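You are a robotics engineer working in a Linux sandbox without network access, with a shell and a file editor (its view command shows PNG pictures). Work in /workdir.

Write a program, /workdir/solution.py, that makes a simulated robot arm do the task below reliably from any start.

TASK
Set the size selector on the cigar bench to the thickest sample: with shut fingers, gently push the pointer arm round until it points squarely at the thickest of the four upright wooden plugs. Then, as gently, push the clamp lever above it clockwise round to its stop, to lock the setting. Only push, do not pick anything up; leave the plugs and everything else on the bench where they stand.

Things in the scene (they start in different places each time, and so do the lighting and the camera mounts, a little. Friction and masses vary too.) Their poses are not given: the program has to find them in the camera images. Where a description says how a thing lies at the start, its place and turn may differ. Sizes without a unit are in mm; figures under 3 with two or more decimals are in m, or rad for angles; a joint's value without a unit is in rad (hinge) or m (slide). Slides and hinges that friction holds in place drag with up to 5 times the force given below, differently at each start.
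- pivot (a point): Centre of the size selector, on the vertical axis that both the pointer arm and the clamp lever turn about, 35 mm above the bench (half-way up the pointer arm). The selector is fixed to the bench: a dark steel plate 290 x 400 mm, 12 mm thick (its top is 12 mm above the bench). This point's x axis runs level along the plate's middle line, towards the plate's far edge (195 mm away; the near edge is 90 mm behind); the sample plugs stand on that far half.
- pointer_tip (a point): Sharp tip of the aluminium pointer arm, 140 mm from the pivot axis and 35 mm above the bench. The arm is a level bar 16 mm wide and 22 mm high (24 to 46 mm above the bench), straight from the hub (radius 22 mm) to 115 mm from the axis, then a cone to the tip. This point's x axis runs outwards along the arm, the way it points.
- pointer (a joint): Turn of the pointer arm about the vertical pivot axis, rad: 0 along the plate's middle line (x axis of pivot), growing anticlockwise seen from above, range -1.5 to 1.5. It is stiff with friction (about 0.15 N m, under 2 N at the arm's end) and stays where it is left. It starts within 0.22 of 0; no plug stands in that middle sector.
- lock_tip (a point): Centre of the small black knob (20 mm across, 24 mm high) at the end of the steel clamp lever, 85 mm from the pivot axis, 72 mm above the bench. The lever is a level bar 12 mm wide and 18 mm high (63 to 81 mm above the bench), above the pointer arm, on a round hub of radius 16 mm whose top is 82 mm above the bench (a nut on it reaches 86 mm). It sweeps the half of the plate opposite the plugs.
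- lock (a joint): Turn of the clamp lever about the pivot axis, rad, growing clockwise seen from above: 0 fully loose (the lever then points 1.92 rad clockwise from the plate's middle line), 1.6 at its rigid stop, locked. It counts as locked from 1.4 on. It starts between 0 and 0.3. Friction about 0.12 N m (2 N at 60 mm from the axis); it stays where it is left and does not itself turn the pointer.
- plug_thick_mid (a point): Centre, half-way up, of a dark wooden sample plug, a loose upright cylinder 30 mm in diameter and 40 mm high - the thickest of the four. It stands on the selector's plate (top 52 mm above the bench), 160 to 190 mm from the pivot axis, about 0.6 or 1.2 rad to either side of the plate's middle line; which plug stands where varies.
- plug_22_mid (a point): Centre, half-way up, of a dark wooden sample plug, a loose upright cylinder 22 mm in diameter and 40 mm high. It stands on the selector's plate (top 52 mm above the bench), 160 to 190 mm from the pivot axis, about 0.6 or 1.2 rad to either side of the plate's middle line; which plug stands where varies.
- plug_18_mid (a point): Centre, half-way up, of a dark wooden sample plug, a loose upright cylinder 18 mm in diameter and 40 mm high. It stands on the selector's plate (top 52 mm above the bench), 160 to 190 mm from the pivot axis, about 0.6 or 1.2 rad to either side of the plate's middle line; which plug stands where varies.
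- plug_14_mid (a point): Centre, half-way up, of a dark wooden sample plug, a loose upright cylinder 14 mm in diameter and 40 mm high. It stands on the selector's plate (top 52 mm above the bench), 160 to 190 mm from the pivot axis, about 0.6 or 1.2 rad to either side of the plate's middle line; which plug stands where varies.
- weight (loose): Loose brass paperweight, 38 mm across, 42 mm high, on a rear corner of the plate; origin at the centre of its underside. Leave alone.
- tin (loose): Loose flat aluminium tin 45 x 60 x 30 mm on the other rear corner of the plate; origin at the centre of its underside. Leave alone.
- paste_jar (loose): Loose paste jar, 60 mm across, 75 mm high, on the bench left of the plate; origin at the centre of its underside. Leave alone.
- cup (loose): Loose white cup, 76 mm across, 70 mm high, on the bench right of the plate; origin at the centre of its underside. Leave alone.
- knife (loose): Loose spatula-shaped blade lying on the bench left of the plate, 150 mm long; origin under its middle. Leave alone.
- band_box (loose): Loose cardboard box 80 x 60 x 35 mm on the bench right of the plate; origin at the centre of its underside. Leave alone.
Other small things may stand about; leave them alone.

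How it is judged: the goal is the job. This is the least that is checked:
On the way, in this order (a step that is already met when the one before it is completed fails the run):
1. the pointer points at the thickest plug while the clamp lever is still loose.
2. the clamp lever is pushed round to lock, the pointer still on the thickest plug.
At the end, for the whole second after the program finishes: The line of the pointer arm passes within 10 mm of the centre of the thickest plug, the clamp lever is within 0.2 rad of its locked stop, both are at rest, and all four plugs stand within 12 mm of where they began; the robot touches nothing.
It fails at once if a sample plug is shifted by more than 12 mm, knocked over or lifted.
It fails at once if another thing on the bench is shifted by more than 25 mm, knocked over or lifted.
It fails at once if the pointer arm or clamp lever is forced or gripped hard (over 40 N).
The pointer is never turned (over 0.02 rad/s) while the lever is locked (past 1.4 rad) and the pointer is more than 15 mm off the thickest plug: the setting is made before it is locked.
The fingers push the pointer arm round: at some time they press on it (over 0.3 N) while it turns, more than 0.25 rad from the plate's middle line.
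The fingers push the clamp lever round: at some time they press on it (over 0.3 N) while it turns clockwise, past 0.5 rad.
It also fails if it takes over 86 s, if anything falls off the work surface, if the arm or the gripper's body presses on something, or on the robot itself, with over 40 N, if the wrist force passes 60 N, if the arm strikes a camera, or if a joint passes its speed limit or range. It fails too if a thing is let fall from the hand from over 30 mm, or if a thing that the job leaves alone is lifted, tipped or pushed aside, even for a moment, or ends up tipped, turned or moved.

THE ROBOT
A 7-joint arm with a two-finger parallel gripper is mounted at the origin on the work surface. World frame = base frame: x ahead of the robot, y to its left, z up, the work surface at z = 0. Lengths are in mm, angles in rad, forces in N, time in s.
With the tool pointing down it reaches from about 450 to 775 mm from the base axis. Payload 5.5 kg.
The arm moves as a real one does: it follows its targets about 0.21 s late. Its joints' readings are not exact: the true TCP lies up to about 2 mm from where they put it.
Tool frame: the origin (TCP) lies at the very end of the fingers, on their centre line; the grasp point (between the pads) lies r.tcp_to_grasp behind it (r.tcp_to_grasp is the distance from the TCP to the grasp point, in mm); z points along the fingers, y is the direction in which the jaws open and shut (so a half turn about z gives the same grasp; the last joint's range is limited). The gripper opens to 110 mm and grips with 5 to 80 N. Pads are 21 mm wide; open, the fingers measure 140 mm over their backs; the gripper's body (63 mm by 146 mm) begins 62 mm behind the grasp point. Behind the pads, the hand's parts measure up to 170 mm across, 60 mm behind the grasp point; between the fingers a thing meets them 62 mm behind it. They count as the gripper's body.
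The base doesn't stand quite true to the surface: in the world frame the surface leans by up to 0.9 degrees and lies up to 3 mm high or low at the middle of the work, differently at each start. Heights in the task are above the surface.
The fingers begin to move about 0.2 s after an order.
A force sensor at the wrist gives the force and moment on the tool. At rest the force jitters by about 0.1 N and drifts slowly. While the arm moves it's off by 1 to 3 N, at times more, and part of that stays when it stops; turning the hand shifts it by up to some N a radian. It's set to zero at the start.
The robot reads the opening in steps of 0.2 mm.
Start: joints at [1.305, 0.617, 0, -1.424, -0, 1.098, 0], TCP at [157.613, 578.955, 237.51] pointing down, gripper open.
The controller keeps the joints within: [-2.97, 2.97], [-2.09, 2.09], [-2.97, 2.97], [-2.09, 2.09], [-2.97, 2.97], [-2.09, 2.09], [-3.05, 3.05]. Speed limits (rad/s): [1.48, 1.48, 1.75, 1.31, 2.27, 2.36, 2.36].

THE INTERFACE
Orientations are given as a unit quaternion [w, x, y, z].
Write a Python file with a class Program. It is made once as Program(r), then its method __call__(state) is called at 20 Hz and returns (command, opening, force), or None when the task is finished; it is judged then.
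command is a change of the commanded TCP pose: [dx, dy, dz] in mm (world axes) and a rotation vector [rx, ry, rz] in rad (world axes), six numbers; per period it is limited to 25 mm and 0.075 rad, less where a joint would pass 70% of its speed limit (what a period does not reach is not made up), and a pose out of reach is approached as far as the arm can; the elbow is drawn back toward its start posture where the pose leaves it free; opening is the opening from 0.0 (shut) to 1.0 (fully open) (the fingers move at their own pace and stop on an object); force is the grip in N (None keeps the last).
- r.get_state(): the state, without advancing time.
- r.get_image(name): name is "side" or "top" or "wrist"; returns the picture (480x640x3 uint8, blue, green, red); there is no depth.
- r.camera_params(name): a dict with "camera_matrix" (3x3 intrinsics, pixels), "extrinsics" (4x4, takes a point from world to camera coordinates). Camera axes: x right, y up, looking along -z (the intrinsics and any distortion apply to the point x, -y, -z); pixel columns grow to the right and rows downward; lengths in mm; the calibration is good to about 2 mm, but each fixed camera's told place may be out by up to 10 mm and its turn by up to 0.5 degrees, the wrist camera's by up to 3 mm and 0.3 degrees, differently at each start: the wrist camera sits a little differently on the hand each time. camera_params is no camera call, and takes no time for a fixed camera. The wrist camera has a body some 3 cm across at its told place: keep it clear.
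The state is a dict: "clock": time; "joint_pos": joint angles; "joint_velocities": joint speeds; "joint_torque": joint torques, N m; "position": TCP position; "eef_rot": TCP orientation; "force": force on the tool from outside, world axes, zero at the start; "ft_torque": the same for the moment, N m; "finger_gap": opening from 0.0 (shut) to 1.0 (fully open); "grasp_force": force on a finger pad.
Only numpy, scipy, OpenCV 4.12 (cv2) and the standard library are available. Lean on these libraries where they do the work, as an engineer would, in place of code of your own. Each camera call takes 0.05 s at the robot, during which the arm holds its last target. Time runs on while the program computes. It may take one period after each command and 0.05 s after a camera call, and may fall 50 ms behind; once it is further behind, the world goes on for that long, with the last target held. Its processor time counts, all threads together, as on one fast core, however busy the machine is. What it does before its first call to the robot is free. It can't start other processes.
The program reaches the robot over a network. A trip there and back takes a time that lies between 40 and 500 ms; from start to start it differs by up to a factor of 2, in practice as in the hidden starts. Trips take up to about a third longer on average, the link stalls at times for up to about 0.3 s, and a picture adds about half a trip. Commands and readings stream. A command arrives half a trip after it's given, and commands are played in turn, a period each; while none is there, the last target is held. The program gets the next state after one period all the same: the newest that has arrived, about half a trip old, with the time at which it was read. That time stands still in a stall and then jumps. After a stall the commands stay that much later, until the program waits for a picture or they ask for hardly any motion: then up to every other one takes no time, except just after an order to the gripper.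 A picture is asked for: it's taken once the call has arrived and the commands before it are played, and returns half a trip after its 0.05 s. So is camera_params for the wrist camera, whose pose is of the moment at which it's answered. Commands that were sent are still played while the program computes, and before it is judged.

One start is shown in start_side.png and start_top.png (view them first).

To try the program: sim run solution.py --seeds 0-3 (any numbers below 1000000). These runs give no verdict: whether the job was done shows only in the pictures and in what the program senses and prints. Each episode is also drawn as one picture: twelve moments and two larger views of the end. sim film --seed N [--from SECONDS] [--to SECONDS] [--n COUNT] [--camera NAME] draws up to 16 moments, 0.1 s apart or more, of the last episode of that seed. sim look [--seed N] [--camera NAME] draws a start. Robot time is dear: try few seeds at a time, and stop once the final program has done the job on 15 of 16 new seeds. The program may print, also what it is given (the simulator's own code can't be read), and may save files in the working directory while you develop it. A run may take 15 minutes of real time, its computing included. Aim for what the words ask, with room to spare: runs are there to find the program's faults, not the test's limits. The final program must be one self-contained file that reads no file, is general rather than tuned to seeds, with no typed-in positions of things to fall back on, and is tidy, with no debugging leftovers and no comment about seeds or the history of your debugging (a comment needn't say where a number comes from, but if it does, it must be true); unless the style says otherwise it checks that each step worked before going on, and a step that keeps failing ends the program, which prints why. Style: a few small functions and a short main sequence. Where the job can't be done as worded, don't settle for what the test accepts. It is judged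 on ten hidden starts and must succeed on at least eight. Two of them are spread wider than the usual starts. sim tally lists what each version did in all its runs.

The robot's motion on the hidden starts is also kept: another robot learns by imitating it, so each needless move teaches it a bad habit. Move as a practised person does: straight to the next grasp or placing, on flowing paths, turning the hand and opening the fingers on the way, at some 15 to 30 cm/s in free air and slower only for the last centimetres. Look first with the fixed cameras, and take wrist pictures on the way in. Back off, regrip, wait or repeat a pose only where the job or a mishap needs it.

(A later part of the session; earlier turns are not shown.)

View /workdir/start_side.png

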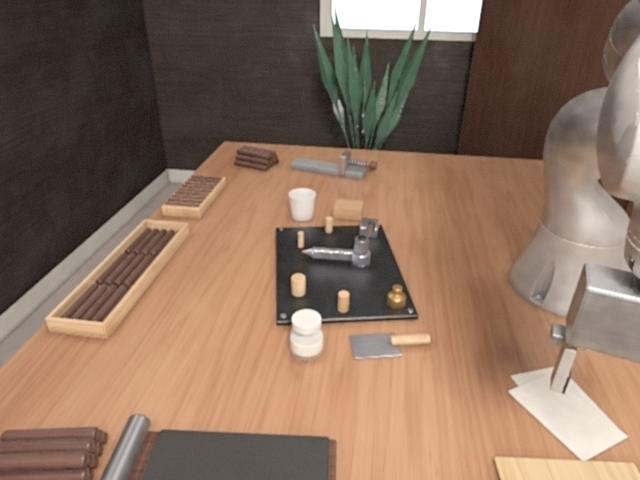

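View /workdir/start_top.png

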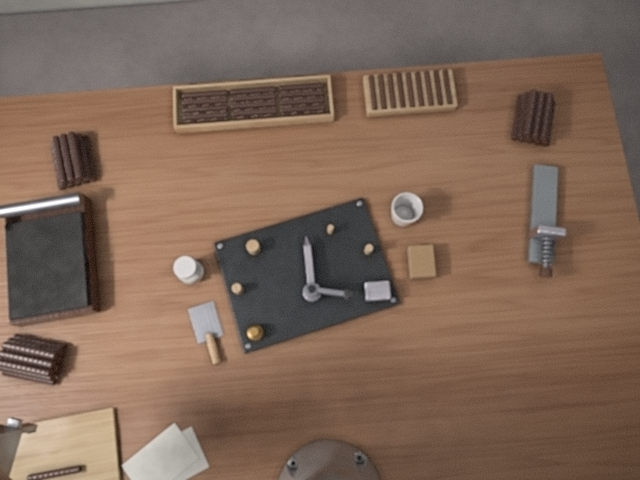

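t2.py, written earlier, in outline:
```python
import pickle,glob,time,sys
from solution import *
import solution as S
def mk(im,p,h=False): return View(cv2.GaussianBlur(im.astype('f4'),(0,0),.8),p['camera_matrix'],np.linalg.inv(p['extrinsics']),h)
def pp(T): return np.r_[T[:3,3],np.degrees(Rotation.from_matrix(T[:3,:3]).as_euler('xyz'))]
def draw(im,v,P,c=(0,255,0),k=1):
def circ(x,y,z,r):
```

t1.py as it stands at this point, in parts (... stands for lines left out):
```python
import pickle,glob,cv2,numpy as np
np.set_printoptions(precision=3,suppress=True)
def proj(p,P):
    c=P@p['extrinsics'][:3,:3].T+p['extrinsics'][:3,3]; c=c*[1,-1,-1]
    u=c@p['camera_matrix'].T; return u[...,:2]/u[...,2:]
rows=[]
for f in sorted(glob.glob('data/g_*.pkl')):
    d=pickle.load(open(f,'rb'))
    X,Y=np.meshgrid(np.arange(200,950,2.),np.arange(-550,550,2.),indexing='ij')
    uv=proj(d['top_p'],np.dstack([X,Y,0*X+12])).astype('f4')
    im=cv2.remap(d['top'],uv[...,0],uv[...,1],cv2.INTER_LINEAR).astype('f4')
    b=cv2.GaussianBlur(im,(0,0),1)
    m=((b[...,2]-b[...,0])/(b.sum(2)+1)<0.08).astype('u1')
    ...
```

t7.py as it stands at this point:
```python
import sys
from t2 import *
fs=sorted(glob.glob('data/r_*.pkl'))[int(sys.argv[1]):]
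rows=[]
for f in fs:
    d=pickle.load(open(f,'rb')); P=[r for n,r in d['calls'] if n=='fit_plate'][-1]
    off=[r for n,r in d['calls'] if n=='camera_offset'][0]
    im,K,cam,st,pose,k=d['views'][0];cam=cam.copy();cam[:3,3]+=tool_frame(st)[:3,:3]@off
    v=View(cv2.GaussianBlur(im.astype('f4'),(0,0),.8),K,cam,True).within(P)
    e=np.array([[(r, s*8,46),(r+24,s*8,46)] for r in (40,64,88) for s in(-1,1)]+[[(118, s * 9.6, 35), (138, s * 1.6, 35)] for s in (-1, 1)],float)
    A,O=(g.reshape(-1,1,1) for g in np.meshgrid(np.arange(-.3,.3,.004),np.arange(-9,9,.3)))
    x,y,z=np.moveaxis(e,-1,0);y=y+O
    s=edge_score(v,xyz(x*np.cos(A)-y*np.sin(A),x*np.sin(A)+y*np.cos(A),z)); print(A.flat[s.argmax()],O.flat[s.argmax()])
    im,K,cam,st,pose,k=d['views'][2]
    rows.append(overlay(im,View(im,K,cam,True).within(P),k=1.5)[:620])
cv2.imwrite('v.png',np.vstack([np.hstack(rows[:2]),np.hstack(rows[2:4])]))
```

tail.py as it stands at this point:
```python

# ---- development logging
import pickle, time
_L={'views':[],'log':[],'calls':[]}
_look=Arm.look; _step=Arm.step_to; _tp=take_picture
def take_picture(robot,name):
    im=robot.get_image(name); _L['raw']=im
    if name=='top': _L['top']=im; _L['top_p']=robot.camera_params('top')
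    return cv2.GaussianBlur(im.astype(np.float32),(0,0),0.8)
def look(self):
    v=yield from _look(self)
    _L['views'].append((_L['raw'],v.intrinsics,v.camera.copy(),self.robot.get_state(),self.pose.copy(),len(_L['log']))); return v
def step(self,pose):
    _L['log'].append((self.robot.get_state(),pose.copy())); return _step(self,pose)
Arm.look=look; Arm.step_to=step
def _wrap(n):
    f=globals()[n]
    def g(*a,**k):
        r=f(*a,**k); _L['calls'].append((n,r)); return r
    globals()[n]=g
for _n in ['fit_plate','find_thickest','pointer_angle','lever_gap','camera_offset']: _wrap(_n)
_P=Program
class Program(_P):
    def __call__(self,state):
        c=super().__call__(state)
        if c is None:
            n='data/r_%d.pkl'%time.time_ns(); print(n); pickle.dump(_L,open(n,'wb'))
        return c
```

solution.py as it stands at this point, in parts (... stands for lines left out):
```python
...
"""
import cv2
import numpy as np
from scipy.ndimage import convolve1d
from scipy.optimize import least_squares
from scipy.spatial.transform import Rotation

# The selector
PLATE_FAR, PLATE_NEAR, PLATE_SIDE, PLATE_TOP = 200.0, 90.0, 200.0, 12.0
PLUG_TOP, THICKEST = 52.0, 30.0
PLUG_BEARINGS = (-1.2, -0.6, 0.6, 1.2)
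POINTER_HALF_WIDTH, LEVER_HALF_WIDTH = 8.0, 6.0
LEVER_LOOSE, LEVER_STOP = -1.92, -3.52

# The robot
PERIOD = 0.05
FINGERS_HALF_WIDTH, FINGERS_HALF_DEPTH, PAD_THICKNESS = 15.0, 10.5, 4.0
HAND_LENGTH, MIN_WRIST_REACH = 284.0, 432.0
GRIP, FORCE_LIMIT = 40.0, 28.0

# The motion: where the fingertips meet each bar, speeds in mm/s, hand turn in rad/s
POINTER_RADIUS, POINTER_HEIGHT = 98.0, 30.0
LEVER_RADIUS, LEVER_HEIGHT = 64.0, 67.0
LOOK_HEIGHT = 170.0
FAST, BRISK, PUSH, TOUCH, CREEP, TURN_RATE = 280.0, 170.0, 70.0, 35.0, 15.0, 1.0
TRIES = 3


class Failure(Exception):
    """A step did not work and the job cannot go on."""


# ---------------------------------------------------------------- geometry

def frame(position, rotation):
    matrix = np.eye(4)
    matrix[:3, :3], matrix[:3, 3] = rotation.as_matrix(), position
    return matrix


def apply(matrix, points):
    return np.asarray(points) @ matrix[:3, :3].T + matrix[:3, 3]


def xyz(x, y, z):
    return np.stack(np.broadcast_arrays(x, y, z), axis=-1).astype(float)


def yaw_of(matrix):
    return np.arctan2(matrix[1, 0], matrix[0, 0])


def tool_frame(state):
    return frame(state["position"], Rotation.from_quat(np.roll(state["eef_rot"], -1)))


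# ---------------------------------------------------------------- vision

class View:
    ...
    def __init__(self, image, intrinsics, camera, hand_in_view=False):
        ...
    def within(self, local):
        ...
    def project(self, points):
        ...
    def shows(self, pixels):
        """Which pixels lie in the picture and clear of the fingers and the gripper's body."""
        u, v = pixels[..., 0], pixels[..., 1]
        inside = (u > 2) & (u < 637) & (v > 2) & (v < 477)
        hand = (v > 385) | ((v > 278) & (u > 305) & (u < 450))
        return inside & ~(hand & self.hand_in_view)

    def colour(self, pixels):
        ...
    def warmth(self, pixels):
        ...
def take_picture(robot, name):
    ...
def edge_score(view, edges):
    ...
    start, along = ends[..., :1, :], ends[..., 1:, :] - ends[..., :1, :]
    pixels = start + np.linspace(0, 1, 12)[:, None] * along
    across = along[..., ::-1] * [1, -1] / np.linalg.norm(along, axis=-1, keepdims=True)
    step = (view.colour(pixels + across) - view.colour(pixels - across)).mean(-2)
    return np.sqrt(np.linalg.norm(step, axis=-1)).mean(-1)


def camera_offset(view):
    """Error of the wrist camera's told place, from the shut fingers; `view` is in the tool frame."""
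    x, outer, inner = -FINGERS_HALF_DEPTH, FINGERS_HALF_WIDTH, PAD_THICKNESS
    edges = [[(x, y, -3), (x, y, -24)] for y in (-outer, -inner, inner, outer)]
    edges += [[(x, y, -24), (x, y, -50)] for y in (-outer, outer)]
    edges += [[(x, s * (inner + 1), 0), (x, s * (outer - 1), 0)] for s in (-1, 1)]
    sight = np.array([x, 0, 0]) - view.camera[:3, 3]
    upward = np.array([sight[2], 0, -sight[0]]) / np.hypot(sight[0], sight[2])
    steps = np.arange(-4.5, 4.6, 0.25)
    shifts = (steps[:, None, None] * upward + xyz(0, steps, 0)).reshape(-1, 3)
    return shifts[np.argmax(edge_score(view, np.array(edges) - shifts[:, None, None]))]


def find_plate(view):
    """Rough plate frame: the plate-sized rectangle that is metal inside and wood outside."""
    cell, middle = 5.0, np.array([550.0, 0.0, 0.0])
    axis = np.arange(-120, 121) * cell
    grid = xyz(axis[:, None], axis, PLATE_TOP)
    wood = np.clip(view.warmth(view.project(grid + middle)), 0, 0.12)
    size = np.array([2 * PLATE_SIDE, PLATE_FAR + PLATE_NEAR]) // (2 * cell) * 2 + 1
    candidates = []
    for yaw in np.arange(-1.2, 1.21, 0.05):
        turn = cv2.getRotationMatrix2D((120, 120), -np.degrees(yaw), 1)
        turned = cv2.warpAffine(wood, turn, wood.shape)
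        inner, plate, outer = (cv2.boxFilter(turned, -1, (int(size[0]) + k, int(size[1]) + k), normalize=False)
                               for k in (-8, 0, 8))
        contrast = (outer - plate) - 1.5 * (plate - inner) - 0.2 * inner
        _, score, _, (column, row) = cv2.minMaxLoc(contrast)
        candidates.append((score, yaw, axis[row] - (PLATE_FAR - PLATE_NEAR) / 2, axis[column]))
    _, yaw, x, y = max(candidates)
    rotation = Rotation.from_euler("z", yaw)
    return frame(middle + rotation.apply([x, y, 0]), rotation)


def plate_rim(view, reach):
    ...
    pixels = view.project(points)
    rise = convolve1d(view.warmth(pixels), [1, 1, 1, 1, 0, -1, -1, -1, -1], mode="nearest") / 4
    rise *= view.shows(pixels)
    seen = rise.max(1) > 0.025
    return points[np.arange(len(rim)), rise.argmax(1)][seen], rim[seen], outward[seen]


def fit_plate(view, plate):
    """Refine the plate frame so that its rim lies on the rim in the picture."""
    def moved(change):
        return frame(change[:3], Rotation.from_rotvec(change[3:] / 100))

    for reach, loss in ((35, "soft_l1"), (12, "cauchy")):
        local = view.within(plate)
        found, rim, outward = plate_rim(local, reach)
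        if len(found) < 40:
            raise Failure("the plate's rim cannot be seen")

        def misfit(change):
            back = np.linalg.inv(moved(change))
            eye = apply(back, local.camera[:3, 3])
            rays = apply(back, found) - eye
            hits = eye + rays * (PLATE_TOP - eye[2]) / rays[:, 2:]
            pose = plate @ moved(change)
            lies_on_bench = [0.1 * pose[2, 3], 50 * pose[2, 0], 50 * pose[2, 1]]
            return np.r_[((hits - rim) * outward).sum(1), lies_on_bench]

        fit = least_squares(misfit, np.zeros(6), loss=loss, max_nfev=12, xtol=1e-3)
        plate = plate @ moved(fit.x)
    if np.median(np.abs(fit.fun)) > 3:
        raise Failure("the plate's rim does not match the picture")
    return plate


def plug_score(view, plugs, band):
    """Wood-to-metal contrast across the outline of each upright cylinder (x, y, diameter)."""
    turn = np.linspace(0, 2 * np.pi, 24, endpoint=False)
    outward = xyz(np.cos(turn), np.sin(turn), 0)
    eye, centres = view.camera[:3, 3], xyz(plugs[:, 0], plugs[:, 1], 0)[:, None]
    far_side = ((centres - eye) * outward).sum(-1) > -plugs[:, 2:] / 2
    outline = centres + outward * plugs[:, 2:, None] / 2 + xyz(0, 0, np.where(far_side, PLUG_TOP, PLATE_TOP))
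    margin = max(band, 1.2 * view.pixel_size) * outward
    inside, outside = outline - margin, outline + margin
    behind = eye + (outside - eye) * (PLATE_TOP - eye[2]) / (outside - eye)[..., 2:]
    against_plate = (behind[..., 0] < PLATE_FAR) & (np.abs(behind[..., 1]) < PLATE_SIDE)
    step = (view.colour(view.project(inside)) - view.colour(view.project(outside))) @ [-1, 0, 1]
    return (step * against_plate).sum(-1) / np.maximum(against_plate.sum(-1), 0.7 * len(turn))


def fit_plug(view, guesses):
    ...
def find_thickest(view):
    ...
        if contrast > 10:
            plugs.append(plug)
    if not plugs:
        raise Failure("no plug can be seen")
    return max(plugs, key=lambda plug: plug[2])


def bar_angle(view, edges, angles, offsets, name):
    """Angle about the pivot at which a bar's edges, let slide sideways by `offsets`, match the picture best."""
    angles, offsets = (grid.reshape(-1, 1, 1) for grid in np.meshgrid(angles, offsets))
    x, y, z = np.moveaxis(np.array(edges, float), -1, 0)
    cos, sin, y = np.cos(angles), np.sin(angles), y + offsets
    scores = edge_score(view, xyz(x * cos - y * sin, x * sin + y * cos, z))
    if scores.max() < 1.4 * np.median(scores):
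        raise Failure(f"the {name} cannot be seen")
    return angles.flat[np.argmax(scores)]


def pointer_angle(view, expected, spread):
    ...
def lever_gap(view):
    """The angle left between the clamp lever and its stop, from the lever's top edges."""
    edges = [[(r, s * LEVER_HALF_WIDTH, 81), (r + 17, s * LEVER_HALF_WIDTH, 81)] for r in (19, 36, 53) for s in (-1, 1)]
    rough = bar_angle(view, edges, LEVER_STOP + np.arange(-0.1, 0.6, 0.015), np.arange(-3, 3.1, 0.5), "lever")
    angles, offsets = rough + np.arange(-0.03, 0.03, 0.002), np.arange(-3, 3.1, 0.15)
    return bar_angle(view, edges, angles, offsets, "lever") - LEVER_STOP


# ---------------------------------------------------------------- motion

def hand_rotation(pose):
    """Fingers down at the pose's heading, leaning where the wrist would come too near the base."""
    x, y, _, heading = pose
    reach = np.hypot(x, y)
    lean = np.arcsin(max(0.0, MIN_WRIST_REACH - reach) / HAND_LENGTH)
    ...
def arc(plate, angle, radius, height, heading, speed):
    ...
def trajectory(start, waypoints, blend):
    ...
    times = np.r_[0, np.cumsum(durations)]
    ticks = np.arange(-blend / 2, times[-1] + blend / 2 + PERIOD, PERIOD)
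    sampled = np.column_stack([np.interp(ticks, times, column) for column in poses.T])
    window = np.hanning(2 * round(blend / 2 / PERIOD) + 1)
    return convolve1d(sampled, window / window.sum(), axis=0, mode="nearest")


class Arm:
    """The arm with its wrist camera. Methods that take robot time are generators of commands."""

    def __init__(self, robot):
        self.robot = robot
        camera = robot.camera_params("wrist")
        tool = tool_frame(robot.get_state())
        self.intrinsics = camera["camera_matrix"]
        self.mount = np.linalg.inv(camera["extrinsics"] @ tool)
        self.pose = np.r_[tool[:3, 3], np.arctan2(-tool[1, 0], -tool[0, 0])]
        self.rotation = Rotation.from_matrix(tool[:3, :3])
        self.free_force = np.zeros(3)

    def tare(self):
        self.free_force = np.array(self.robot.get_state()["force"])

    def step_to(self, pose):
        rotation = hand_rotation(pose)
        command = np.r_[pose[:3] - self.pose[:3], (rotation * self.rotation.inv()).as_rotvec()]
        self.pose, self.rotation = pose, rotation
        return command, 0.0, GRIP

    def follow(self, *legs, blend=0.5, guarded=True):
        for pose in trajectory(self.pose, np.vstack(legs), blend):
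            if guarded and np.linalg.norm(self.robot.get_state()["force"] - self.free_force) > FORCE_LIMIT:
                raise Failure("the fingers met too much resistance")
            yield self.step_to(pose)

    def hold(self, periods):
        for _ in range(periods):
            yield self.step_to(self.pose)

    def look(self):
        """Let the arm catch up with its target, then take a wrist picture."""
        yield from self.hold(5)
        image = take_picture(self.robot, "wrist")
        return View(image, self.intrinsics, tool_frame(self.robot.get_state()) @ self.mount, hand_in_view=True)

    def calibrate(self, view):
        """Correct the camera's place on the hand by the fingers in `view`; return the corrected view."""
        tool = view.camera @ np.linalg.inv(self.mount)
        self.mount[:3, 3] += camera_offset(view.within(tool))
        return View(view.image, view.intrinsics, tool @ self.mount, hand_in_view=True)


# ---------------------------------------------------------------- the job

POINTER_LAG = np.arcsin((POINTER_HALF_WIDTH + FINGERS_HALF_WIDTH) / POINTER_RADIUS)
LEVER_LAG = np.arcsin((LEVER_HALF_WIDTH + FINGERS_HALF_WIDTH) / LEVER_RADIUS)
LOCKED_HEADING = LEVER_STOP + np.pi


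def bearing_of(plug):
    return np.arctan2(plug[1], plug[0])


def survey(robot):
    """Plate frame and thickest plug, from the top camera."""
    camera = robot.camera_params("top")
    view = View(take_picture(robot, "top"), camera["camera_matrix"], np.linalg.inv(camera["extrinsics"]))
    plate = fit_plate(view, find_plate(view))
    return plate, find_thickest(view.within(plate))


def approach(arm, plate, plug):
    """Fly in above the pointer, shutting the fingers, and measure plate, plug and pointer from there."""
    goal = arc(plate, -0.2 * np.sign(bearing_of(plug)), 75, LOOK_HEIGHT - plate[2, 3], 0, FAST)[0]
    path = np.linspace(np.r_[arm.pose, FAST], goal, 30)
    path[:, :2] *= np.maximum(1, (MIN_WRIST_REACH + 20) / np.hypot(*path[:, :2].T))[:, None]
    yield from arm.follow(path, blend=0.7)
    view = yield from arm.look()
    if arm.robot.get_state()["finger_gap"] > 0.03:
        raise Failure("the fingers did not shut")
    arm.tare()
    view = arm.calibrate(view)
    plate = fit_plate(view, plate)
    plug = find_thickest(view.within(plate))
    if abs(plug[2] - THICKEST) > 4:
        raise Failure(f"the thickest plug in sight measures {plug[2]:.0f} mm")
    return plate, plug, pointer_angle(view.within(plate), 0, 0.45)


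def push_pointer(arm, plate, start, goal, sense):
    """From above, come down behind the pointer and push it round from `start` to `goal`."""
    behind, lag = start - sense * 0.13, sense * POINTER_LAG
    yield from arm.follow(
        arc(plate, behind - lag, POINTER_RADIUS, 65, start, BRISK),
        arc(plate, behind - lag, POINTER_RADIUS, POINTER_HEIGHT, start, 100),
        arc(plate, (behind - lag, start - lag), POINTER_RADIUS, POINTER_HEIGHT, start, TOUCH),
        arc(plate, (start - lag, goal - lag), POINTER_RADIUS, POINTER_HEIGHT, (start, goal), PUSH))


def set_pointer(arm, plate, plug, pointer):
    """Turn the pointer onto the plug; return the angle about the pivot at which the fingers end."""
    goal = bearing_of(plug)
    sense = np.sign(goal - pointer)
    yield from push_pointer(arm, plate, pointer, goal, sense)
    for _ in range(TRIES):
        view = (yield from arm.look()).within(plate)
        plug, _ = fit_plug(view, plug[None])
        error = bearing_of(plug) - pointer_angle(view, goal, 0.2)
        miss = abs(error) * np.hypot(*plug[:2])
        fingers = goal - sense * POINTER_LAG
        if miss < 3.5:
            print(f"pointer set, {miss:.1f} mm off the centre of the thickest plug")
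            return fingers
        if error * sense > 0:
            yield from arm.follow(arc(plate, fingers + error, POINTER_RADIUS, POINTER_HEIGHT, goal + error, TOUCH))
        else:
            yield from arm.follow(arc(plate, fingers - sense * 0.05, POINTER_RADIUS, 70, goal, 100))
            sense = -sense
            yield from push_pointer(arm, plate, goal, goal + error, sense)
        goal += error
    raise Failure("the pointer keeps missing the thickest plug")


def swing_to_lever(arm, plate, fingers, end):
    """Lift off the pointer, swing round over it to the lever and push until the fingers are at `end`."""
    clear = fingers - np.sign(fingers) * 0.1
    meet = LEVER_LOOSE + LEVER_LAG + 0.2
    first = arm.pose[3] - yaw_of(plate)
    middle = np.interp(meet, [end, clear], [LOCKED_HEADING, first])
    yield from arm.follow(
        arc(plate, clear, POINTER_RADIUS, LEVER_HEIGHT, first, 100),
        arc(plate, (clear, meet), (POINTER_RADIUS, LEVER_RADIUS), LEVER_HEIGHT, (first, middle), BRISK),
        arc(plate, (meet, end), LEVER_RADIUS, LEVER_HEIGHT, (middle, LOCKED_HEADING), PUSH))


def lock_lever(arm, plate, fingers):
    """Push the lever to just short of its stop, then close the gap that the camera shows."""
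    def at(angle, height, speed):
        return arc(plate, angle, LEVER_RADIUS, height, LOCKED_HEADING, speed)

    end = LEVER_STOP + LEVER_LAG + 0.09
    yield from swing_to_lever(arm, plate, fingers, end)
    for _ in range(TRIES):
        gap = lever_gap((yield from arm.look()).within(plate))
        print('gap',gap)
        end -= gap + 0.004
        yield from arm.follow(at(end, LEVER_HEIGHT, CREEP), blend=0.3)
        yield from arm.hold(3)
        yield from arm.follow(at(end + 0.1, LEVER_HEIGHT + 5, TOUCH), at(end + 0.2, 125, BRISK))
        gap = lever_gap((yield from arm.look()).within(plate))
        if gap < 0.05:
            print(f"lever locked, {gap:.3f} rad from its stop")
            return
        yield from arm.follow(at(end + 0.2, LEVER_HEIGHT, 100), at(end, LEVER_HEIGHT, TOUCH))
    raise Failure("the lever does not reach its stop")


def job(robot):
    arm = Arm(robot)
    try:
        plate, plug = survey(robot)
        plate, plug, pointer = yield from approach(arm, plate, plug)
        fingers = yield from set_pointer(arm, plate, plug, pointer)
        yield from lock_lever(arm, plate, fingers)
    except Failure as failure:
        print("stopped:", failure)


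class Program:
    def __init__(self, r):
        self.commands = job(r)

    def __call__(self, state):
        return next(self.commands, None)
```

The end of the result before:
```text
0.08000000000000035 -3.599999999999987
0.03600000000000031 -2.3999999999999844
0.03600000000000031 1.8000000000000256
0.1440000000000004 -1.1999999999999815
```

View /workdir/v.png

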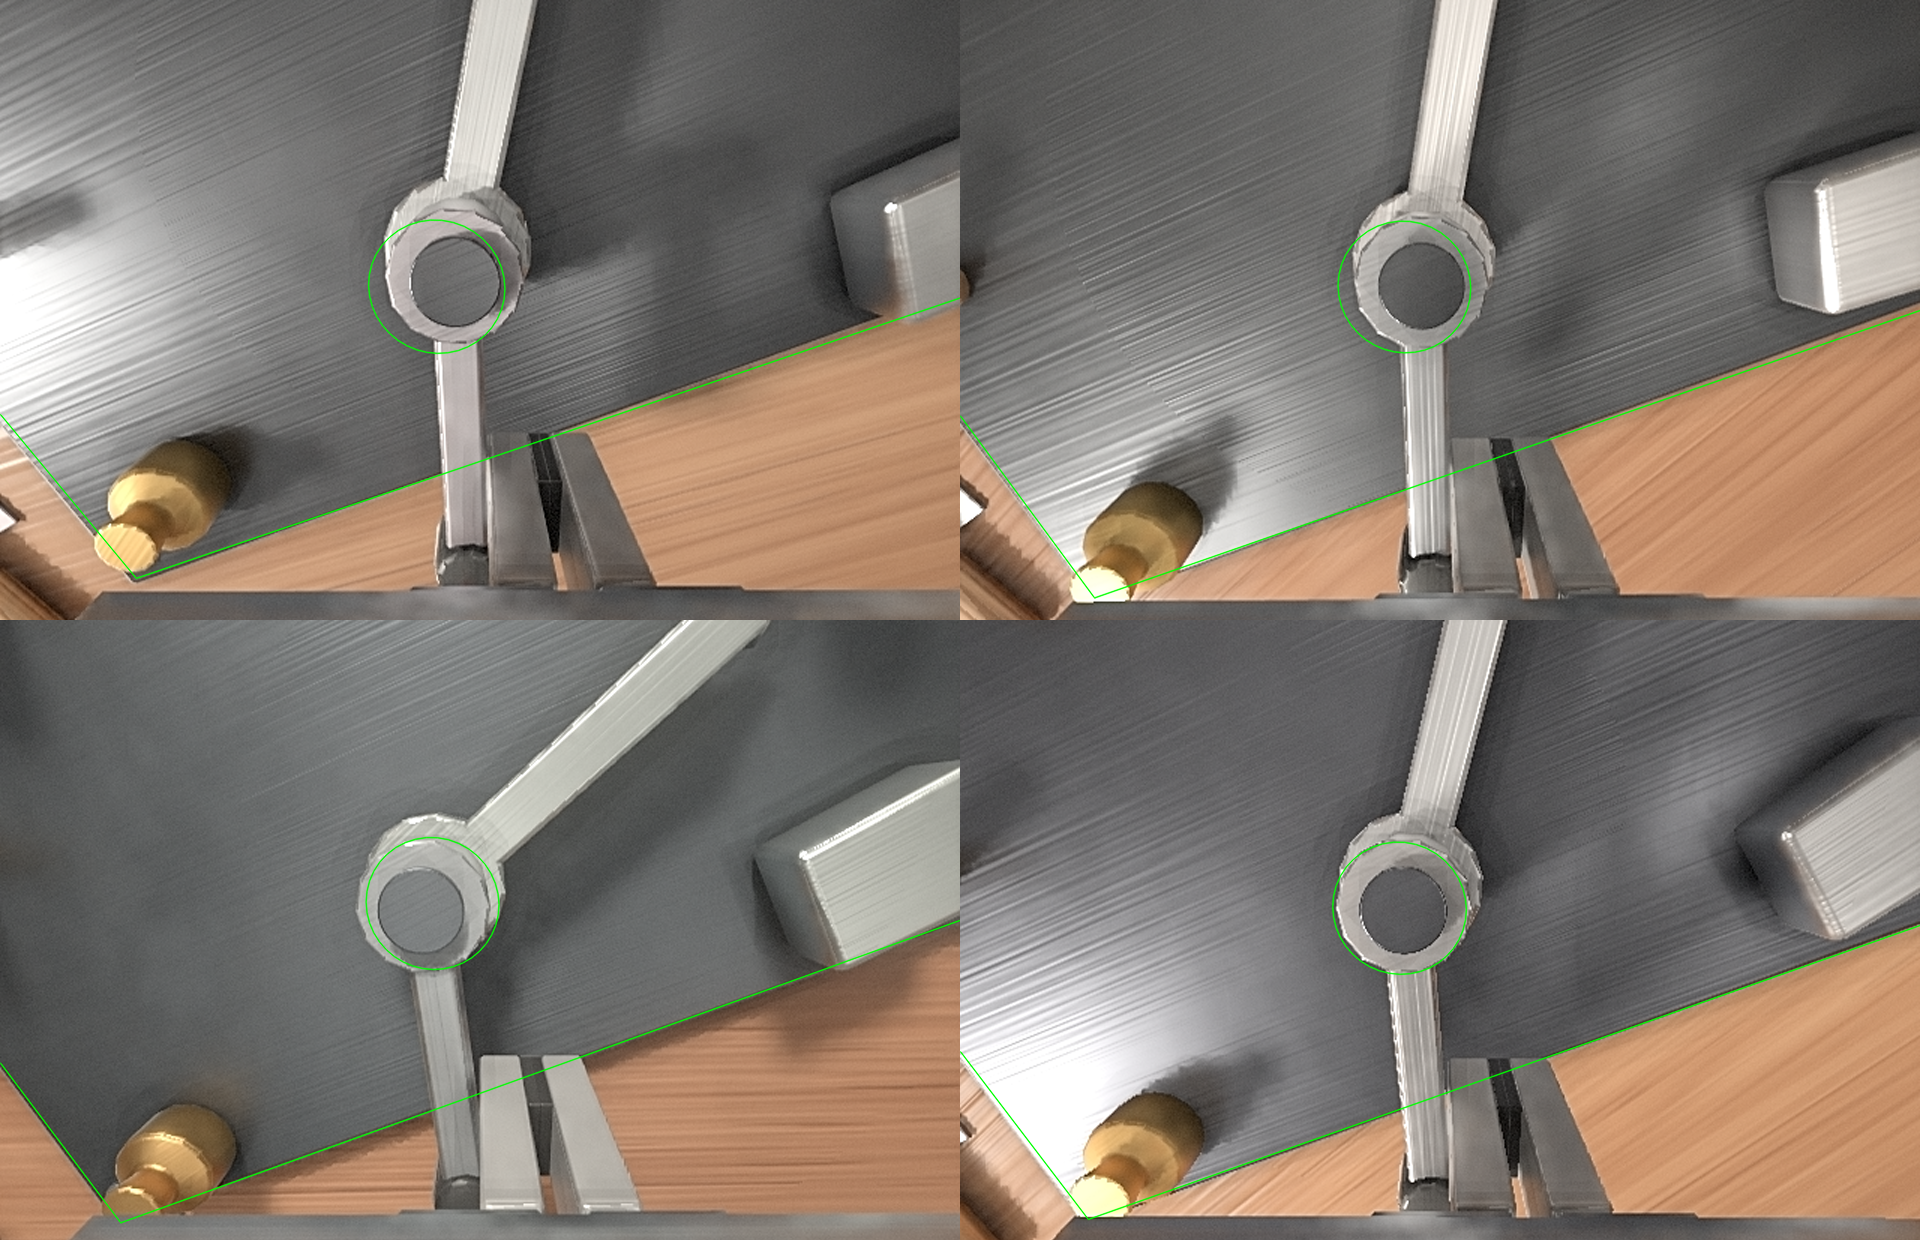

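```bash
cd /workdir; python3 - <<'E'
s=open('solution.py').read()
a=s.index('def camera_offset'); b=s.index('def find_plate')
s=s[:a]+'''def locate(view, edges, reach):
    """The shift, up to `reach` along each axis, that lays the edges best on the picture."""
    shift, reach = np.zeros(3), np.array(reach)
    for step in (0.75, 0.2):
        axes = [step * np.arange(-count, count + 1) for count in np.round(reach / step)]
        shifts = shift + xyz(*np.meshgrid(*axes)).reshape(-1, 3)
        shift = shifts[np.argmax(edge_score(view, edges + shifts[:, None, None]))]
        reach = np.minimum(reach, 0.6)
    return shift


def camera_offset(view):
    """Error of the wrist camera's told place, from the open fingers; `view` is in the tool frame."""
    x, inner, outer = -FINGERS_HALF_DEPTH, HALF_OPENING + PAD_THICKNESS, HALF_OPENING + FINGERS_HALF_WIDTH
    finger = np.array([[(x, inner, -3), (x, inner, -24)], [(x, outer, -3), (x, outer, -24)],
                       [(x, outer, -24), (x, outer, -48)], [(x, inner + 1, 0), (x, outer - 1, 0)]])
    return -locate(view, np.vstack([finger, finger * [1, -1, 1]]), (4, 4, 4))


def find_hub(view):
    """Where the pivot really is in a rough plate frame, from the rims of the lever's hub and its nut."""
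    turn = np.linspace(0, 2 * np.pi, 13)
    rims = [xyz(radius * np.cos(turn), radius * np.sin(turn), z) for radius, z in ((16, 82), (10, NUT_TOP))]
    return locate(view, np.vstack([np.stack([rim[:-1], rim[1:]], axis=1) for rim in rims]), (8, 8, 0))


'''+s[b:]
a=s.index('def fit_plate'); b=s.index('def plug_score')
s=s[:a]+'''def fit_plate(view, plate, reach, use_hub=False):
    """Refine the plate frame so that its rim, and if asked its hub, lie on those in the picture."""
    def moved(change):
        return plate @ frame(change[:3], Rotation.from_rotvec(change[3:] / 100))

    def misfit(change):
        pose = moved(change)
        back = np.linalg.inv(pose) @ plate
        eye = apply(back, local.camera[:3, 3])
        off_rim = ((at_height(eye, apply(back, found), PLATE_TOP) - rim) * outward).sum(1)
        off_hub = np.tile(at_height(eye, apply(back, hub), NUT_TOP)[:2], 20) if use_hub else []
        off_bench = [0.1 * pose[2, 3], 100 * pose[2, 0], 100 * pose[2, 1]]
        return np.r_[off_rim, off_hub, off_bench]

    local = view.within(plate)
    found, rim, outward = plate_rim(local, reach)
    if len(found) < 40:
        raise Failure("the plate's rim cannot be seen")
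    hub = find_hub(local) + [0, 0, NUT_TOP] if use_hub else None
    fit = least_squares(misfit, np.zeros(6), loss="soft_l1", max_nfev=15, xtol=1e-3)
    if np.median(np.abs(fit.fun)) > 3:
        raise Failure("the plate's rim does not match the picture")
    return moved(fit.x)


'''+s[b:]
s=s.replace("    behind = eye + (outside - eye) * (PLATE_TOP - eye[2]) / (outside - eye)[..., 2:]\n","    behind = at_height(eye, outside, PLATE_TOP)\n")
s=s.replace("def yaw_of",'''def at_height(eye, points, z):
    """Where the rays from `eye` through the points reach the height z."""
    return eye + (points - eye) * (z - eye[2]) / (points - eye)[..., 2:]


def yaw_of''')
s=s.replace("((v > 278) & (u > 305) & (u < 450))","((v > 278) & ((u < 245) | (u > 462)))").replace("clear of the fingers and","clear of the open fingers and")
s=s.replace("LEVER_LOOSE, LEVER_STOP = -1.92, -3.52","LEVER_LOOSE, LEVER_STOP, NUT_TOP = -1.92, -3.52, 86.0")
s=s.replace("PAD_THICKNESS = 15.0, 10.5, 4.0","PAD_THICKNESS, HALF_OPENING = 15.0, 10.5, 4.0, 55.0")
a=s.index('def bar_angle'); b=s.index('# ---------------------------------------------------------------- motion')
s=s[:a]+'''def bar_angle(view, flank, angles, name):
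    """The angle about the pivot at which a bar matches the picture best; `flank` is the edges of one side."""
    x, y, z = np.moveaxis(np.vstack([flank, np.multiply(flank, [1, -1, 1])]), -1, 0)
    cos, sin = np.cos(angles)[:, None, None], np.sin(angles)[:, None, None]
    scores = edge_score(view, xyz(x * cos - y * sin, x * sin + y * cos, z))
    if scores.max() < 1.4 * np.median(scores):
        raise Failure(f"the {name} cannot be seen")
    return angles[np.argmax(scores)]


def pointer_angle(view, expected):
    """The pointer's angle, from the end of its bar and its cone."""
    flank = [[(96, POINTER_HALF_WIDTH, 46), (113, POINTER_HALF_WIDTH, 46)],
             [(118, 9.6, 35), (128, 5.6, 35)], [(128, 5.6, 35), (138, 1.6, 35)]]
    return bar_angle(view, flank, expected + np.arange(-0.45, 0.45, 0.002), "pointer")


def lever_gap(view):
    """The angle left between the clamp lever and its stop."""
    centred = view.within(frame(find_hub(view), Rotation.identity()))
    flank = [[(r, LEVER_HALF_WIDTH, 80), (r + 14, LEVER_HALF_WIDTH, 80)] for r in (28, 42, 56)]
    return bar_angle(centred, flank, np.arange(LEVER_STOP - 0.1, LEVER_LOOSE, 0.002), "lever") - LEVER_STOP


'''+s[b:]
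s=s.replace("pointer_angle(view.within(plate), 0, 0.45)","pointer_angle(view.within(plate), 0)").replace("pointer_angle(view, goal, 0.2)","pointer_angle(view, goal)")
s=s.replace("plate = fit_plate(view, find_plate(view))","plate = fit_plate(view, find_plate(view), 20)")
s=s.replace("    plate = fit_plate(view, plate)\n","    plate = fit_plate(view, fit_plate(view, plate, 35), 8, use_hub=True)\n")
s=s.replace('''    if arm.robot.get_state()["finger_gap"] > 0.03:
        raise Failure("the fingers did not shut")
''','')
s=s.replace("return command, 0.0, GRIP","return command, self.opening, GRIP").replace("        self.free_force = np.zeros(3)\n","        self.opening, self.free_force = 1.0, np.zeros(3)\n")
s=s.replace("    sense = np.sign(goal - pointer)\n","    sense = np.sign(goal - pointer)\n    arm.opening = 0.0\n")
open('solution.py','w').write(s)
E
cat > t8.py <<'E'
from t2 import *
rows=[]
for f in sorted(glob.glob('data/g_*.pkl')):
    d=pickle.load(open(f,'rb')); v=mk(d['wrist'],d['wrist_p']).within(tool_frame(d['state'])); t=time.time();o=camera_offset(v); print(o,time.time()-t)
    im=cv2.resize(d['wrist'],None,fx=3,fy=3,interpolation=cv2.INTER_CUBIC)
    for s in(-1,1): draw(im,v,np.array([(-10.5,s*59,-50),(-10.5,s*59,0),(-10.5,s*70,0),(-10.5,s*70,-50)])-o,k=3)
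    rows.append(im[850:1200,330:])
cv2.imwrite('v.png',np.vstack(rows[:5]))
for f in sorted(glob.glob('data/r_*.pkl'))[-4:]:
    d=pickle.load(open(f,'rb')); P=[r for n,r in d['calls'] if n=='fit_plate'][-1]
    for im,K,cam,st,pose,k in d['views'][2:]:
        v=View(cv2.GaussianBlur(im.astype('f4'),(0,0),.8),K,cam,True).within(P); t=time.time();print(find_hub(v),'%.3f'%lever_gap(v),time.time()-t)
E
python3 t8.py
```

View /workdir/v.png

```text
[-1.3  -2.65 -1.3 ] 0.019500017166137695
[-1.3   0.55  0.2 ] 0.022437572479248047
[ 0.55 -0.2   0.35] 0.023133039474487305
[ 2.05  0.75 -2.65] 0.020396947860717773
[-2.05 -0.   -1.65] 0.018686294555664062
[ 0.75 -0.2  -3.2 ] 0.022191524505615234
[0.2 0.2 1.7] 0.02205061912536621
[-0.55 -1.7  -0.15] 0.021063804626464844
[ 0.35 -1.15  0.15] 0.01713871955871582
[ 0.2   1.15 -0.35] 0.015293359756469727
[-1.5  -2.25 -1.85] 0.013861417770385742
[-2.25  0.55 -2.25] 0.015150070190429688
[ 0.35 -4.7   0.  ] 0.030 0.05289435386657715
[-0.2 -4.7  0. ] 0.016 0.05984902381896973
[0.4 2.8 0. ] 0.142 0.05306363105773926
[0.55 2.45 0.  ] 0.032 0.05571746826171875
[-0.2  -0.95  0.  ] 0.074 0.05955648422241211
[ 0.4 -1.7  0. ] -0.000 0.05097508430480957
```

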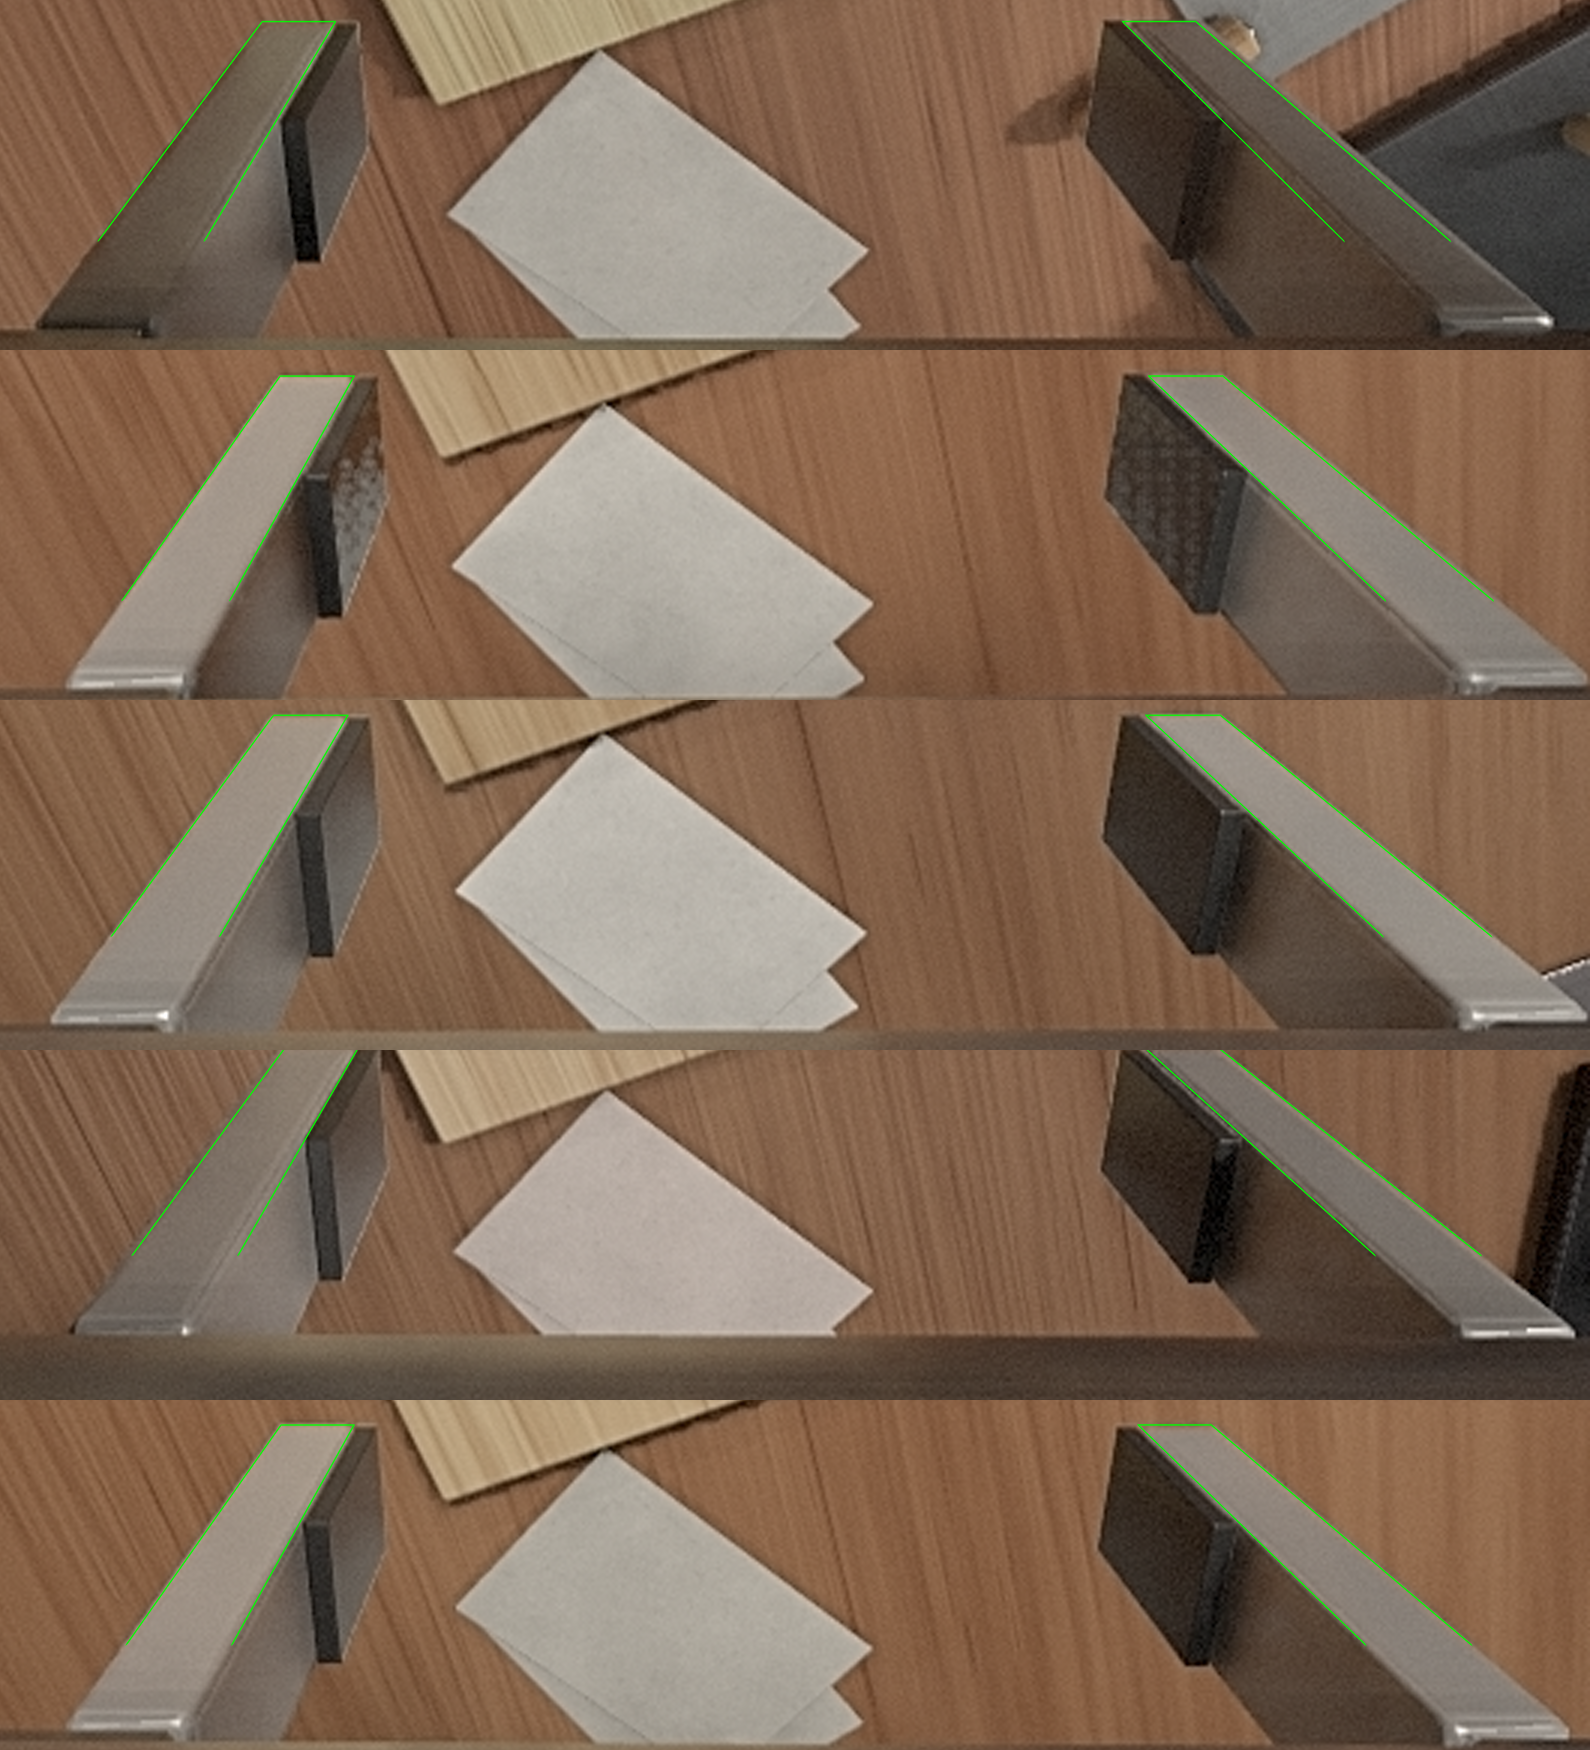

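```bash
cd /workdir; python3 - <<'E'
s=open('solution.py').read()
s=s.replace("(v > 278)","(v > 272)")
a=s.index('class Arm:')
s=s[:a]+'''class Arm:
    """The arm with its wrist camera. Methods that take robot time are generators of commands."""

    def __init__(self, robot):
        self.robot = robot
        camera = robot.camera_params("wrist")
        tool = tool_frame(robot.get_state())
        self.intrinsics = camera["camera_matrix"]
        self.mount = np.linalg.inv(camera["extrinsics"] @ tool)
        self.pose = np.r_[tool[:3, 3], np.arctan2(-tool[1, 0], -tool[0, 0])]
        self.rotation = Rotation.from_matrix(tool[:3, :3])
        self.opening, self.free_force = 1.0, np.zeros(3)

    def step_to(self, pose):
        rotation = hand_rotation(pose)
        command = np.r_[pose[:3] - self.pose[:3], (rotation * self.rotation.inv()).as_rotvec()]
        self.pose, self.rotation = pose, rotation
        return command, self.opening, GRIP

    def guard(self):
        state = self.robot.get_state()
        if np.linalg.norm(state["force"] - self.free_force) > FORCE_LIMIT:
            raise Failure("the fingers met too much resistance")
        if state["position"][2] < CLEAR_HEIGHT and state["finger_gap"] > 0.05:
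            raise Failure("the fingers did not shut")

    def follow(self, *legs, blend=0.5, guarded=True):
        for pose in trajectory(self.pose, np.vstack(legs), blend):
            if guarded:
                self.guard()
            yield self.step_to(pose)

    def hold(self, periods):
        for _ in range(periods):
            yield self.step_to(self.pose)

    def look(self):
        """Let the arm catch up with its target, then take a wrist picture."""
        yield from self.hold(5)
        image = take_picture(self.robot, "wrist")
        return View(image, self.intrinsics, tool_frame(self.robot.get_state()) @ self.mount, hand_in_view=True)

    def calibrate(self, view):
        """At rest in free air: zero the force and correct the camera's mount. Returns the corrected view."""
        self.free_force = np.array(self.robot.get_state()["force"])
        tool = view.camera @ np.linalg.inv(self.mount)
        self.mount[:3, 3] += camera_offset(view.within(tool))
        return View(view.image, view.intrinsics, tool @ self.mount, hand_in_view=True)


# ---------------------------------------------------------------- the job

def survey(robot):
    """Rough plate frame and thickest plug, from the top camera."""
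    camera = robot.camera_params("top")
    view = View(take_picture(robot, "top"), camera["camera_matrix"], np.linalg.inv(camera["extrinsics"]))
    plate = fit_plate(view, find_plate(view), 20)
    return plate, find_thickest(view.within(plate))


def approach(arm, plate, plug):
    """Fly in above the pointer and measure plate, plug and pointer with the wrist camera."""
    goal = arc(plate, -0.2 * np.sign(bearing_of(plug)), 75, LOOK_HEIGHT - plate[2, 3], 0, FAST)[0]
    path = np.linspace(np.r_[arm.pose, FAST], goal, 30)
    path[:, :2] *= np.maximum(1, (MIN_WRIST_REACH + 20) / np.hypot(*path[:, :2].T))[:, None]
    yield from arm.follow(path, blend=0.7)
    view = arm.calibrate((yield from arm.look()))
    plate = fit_plate(view, fit_plate(view, plate, 35), 8, use_hub=True)
    plug = find_thickest(view.within(plate))
    if abs(plug[2] - THICKEST) > 5:
        raise Failure(f"the thickest plug in sight measures {plug[2]:.0f} mm")
    return plate, plug, pointer_angle(view.within(plate), 0)


def push_pointer(arm, plate, start, goal, sense):
    """From above, come down behind the pointer and push it round from `start` to `goal`."""
    touch, end = start - sense * POINTER_LAG, goal - sense * POINTER_LAG
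    behind = touch - sense * 0.13
    yield from arm.follow(
        arc(plate, behind, POINTER_RADIUS, CLEAR_HEIGHT, start, BRISK),
        arc(plate, behind, POINTER_RADIUS, POINTER_HEIGHT, start, MILD),
        arc(plate, (behind, touch), POINTER_RADIUS, POINTER_HEIGHT, start, TOUCH),
        arc(plate, (touch, end), POINTER_RADIUS, POINTER_HEIGHT, (start, goal), PUSH))


def set_pointer(arm, plate, plug, pointer):
    """Turn the pointer onto the plug. Returns the angle about the pivot at which to lift off it."""
    goal = bearing_of(plug)
    sense = np.sign(goal - pointer)
    arm.opening = 0.0
    yield from push_pointer(arm, plate, pointer, goal, sense)
    for _ in range(TRIES):
        view = (yield from arm.look()).within(plate)
        plug, _ = fit_plug(view, plug[None])
        error = bearing_of(plug) - pointer_angle(view, goal)
        miss = abs(error) * np.hypot(*plug[:2])
        fingers = goal - sense * POINTER_LAG
        clear = fingers - sense * 0.1
        if miss < POINTER_TOLERANCE:
            print(f"pointer set: {miss:.1f} mm off the centre of the thickest plug")
            return clear
        if error * sense > 0:
            yield from arm.follow(arc(plate, fingers + error, POINTER_RADIUS, POINTER_HEIGHT, goal + error, TOUCH))
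        else:
            yield from arm.follow(arc(plate, clear, POINTER_RADIUS, CLEAR_HEIGHT, goal, MILD))
            sense = -sense
            yield from push_pointer(arm, plate, goal, goal + error, sense)
        goal += error
    raise Failure("the pointer keeps missing the thickest plug")


def push_lever(arm, plate, clear, end):
    """Lift off the pointer, swing round above it to the lever and push until the fingers are at `end`."""
    meet = LEVER_LOOSE + LEVER_LAG + 0.2
    first = arm.pose[3] - yaw_of(plate)
    middle = np.interp(meet, [end, clear], [LOCKED_HEADING, first])
    yield from arm.follow(
        arc(plate, clear, POINTER_RADIUS, LEVER_HEIGHT, first, MILD),
        arc(plate, (clear, meet), (POINTER_RADIUS, LEVER_RADIUS), LEVER_HEIGHT, (first, middle), BRISK),
        arc(plate, (meet, end), LEVER_RADIUS, LEVER_HEIGHT, (middle, LOCKED_HEADING), PUSH))


def lock_lever(arm, plate, clear):
    """Push the lever to just short of its rigid stop, close the gap that the camera shows, and withdraw."""
    def at(angle, height, speed):
        return arc(plate, angle, LEVER_RADIUS, height, LOCKED_HEADING, speed)

    end = LEVER_STOP + LEVER_LAG + 0.1
    yield from push_lever(arm, plate, clear, end)
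    gap = lever_gap((yield from arm.look()).within(plate))
    for attempt in range(TRIES):
        if attempt:
            yield from arm.follow(at(end + 0.2, LEVER_HEIGHT, MILD), at(end, LEVER_HEIGHT, TOUCH))
        end -= gap
        yield from arm.follow(at(end, LEVER_HEIGHT, CREEP), blend=0.3)
        yield from arm.hold(3)
        yield from arm.follow(at(end + 0.1, LEVER_HEIGHT + 5, TOUCH), at(end + 0.2, LEAVE_HEIGHT, BRISK))
        gap = lever_gap((yield from arm.look()).within(plate))
        if gap < LEVER_TOLERANCE:
            print(f"lever locked: {gap:.3f} rad from its stop")
            return
    raise Failure("the lever keeps falling short of its stop")


def job(robot):
    arm = Arm(robot)
    try:
        plate, plug = survey(robot)
        plate, plug, pointer = yield from approach(arm, plate, plug)
        clear = yield from set_pointer(arm, plate, plug, pointer)
        yield from lock_lever(arm, plate, clear)
    except Failure as failure:
        print("stopped:", failure)
        x, y, z, heading = arm.pose
        yield from arm.follow([x, y, max(z, LEAVE_HEIGHT), heading, MILD], guarded=False)


class Program:
    def __init__(self, r):
        self.commands = job(r)

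    def __call__(self, state):
        return next(self.commands, None)
'''
a=s.index('# The selector'); b=s.index('class Failure')
s=s[:a]+'''# The selector
PLATE_FAR, PLATE_NEAR, PLATE_SIDE = 200.0, 90.0, 200.0
PLATE_TOP, PLUG_TOP, NUT_TOP = 12.0, 52.0, 86.0
PLUG_BEARINGS, THICKEST = (-1.2, -0.6, 0.6, 1.2), 30.0
POINTER_HALF_WIDTH, LEVER_HALF_WIDTH = 8.0, 6.0
LEVER_LOOSE, LEVER_STOP = -1.92, -3.52

# The robot
PERIOD = 0.05
FINGERS_HALF_WIDTH, FINGERS_HALF_DEPTH = 15.0, 10.5
PAD_THICKNESS, HALF_OPENING = 4.0, 55.0
HAND_LENGTH, MIN_WRIST_REACH = 284.0, 432.0
GRIP, FORCE_LIMIT = 40.0, 30.0

# The fingertips go round the pivot on these circles, trailing each bar by its lag angle.
POINTER_RADIUS, POINTER_HEIGHT = 98.0, 30.0
LEVER_RADIUS, LEVER_HEIGHT = 64.0, 67.0
POINTER_LAG = np.arcsin((POINTER_HALF_WIDTH + FINGERS_HALF_WIDTH) / POINTER_RADIUS)
LEVER_LAG = np.arcsin((LEVER_HALF_WIDTH + FINGERS_HALF_WIDTH) / LEVER_RADIUS)
LOCKED_HEADING = LEVER_STOP + np.pi  # a finger's back flat on the lever, the camera above the hub
LOOK_HEIGHT, LEAVE_HEIGHT, CLEAR_HEIGHT = 170.0, 125.0, 67.0

FAST, BRISK, MILD, PUSH, TOUCH, CREEP = 280.0, 170.0, 100.0, 70.0, 35.0, 15.0  # mm/s
TURN_RATE = 1.0  # rad/s
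POINTER_TOLERANCE, LEVER_TOLERANCE, TRIES = 3.5, 0.05, 3


'''+s[b:]
s=s.replace("def tool_frame","def bearing_of(point):\n    return np.arctan2(point[1], point[0])\n\n\ndef tool_frame")
open('solution.py','w').write(s)
E
sed -i "s/'camera_offset'\]/'camera_offset','find_hub']/" tail.py; cat solution.py tail.py > dev.py; sim run dev.py --seeds 0,3,4,7 || sim run dev.py --seeds 3-6
```

```text
seed 0: ran (15.87 s, 0.12 s of it while the program computed)
  peaks (forces smoothed over 0.04 s; joint_speed as a share of its limit): {'wrist_N': 13.94, 'joint_speed': 0.43}
  printed:
    pointer set: 3.2 mm off the centre of the thickest plug
    lever locked: -0.002 rad from its stop
    data/r_1799213811858188536.pkl
seed 3: ran (15.85 s, 0.15 s of it while the program computed)
  peaks (forces smoothed over 0.04 s; joint_speed as a share of its limit): {'wrist_N': 10.54, 'joint_speed': 0.39}
  printed:
    pointer set: 0.6 mm off the centre of the thickest plug
    lever locked: -0.000 rad from its stop
    data/r_1799213810487200944.pkl
seed 4: ran (15.95 s, 0.12 s of it while the program computed)
  peaks (forces smoothed over 0.04 s; joint_speed as a share of its limit): {'wrist_N': 10.14, 'joint_speed': 0.36}
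  printed:
    pointer set: 1.9 mm off the centre of the thickest plug
    lever locked: 0.006 rad from its stop
    data/r_1799213813254226050.pkl
seed 7: ran (16.16 s, 0.11 s of it while the program computed)
  peaks (forces smoothed over 0.04 s; joint_speed as a share of its limit): {'wrist_N': 9.55, 'joint_speed': 0.39}
  printed:
    pointer set: 1.1 mm off the centre of the thickest plug
    lever locked: 0.028 rad from its stop
    data/r_1799213811654371780.pkl
seed 0 drawn, picture: /workdir/pics/film_26_0.png
seed 3 drawn, picture: /workdir/pics/film_26_3.png
seed 4 drawn, picture: /workdir/pics/film_26_4.png
seed 7 drawn, picture: /workdir/pics/film_26_7.png
4 run
```

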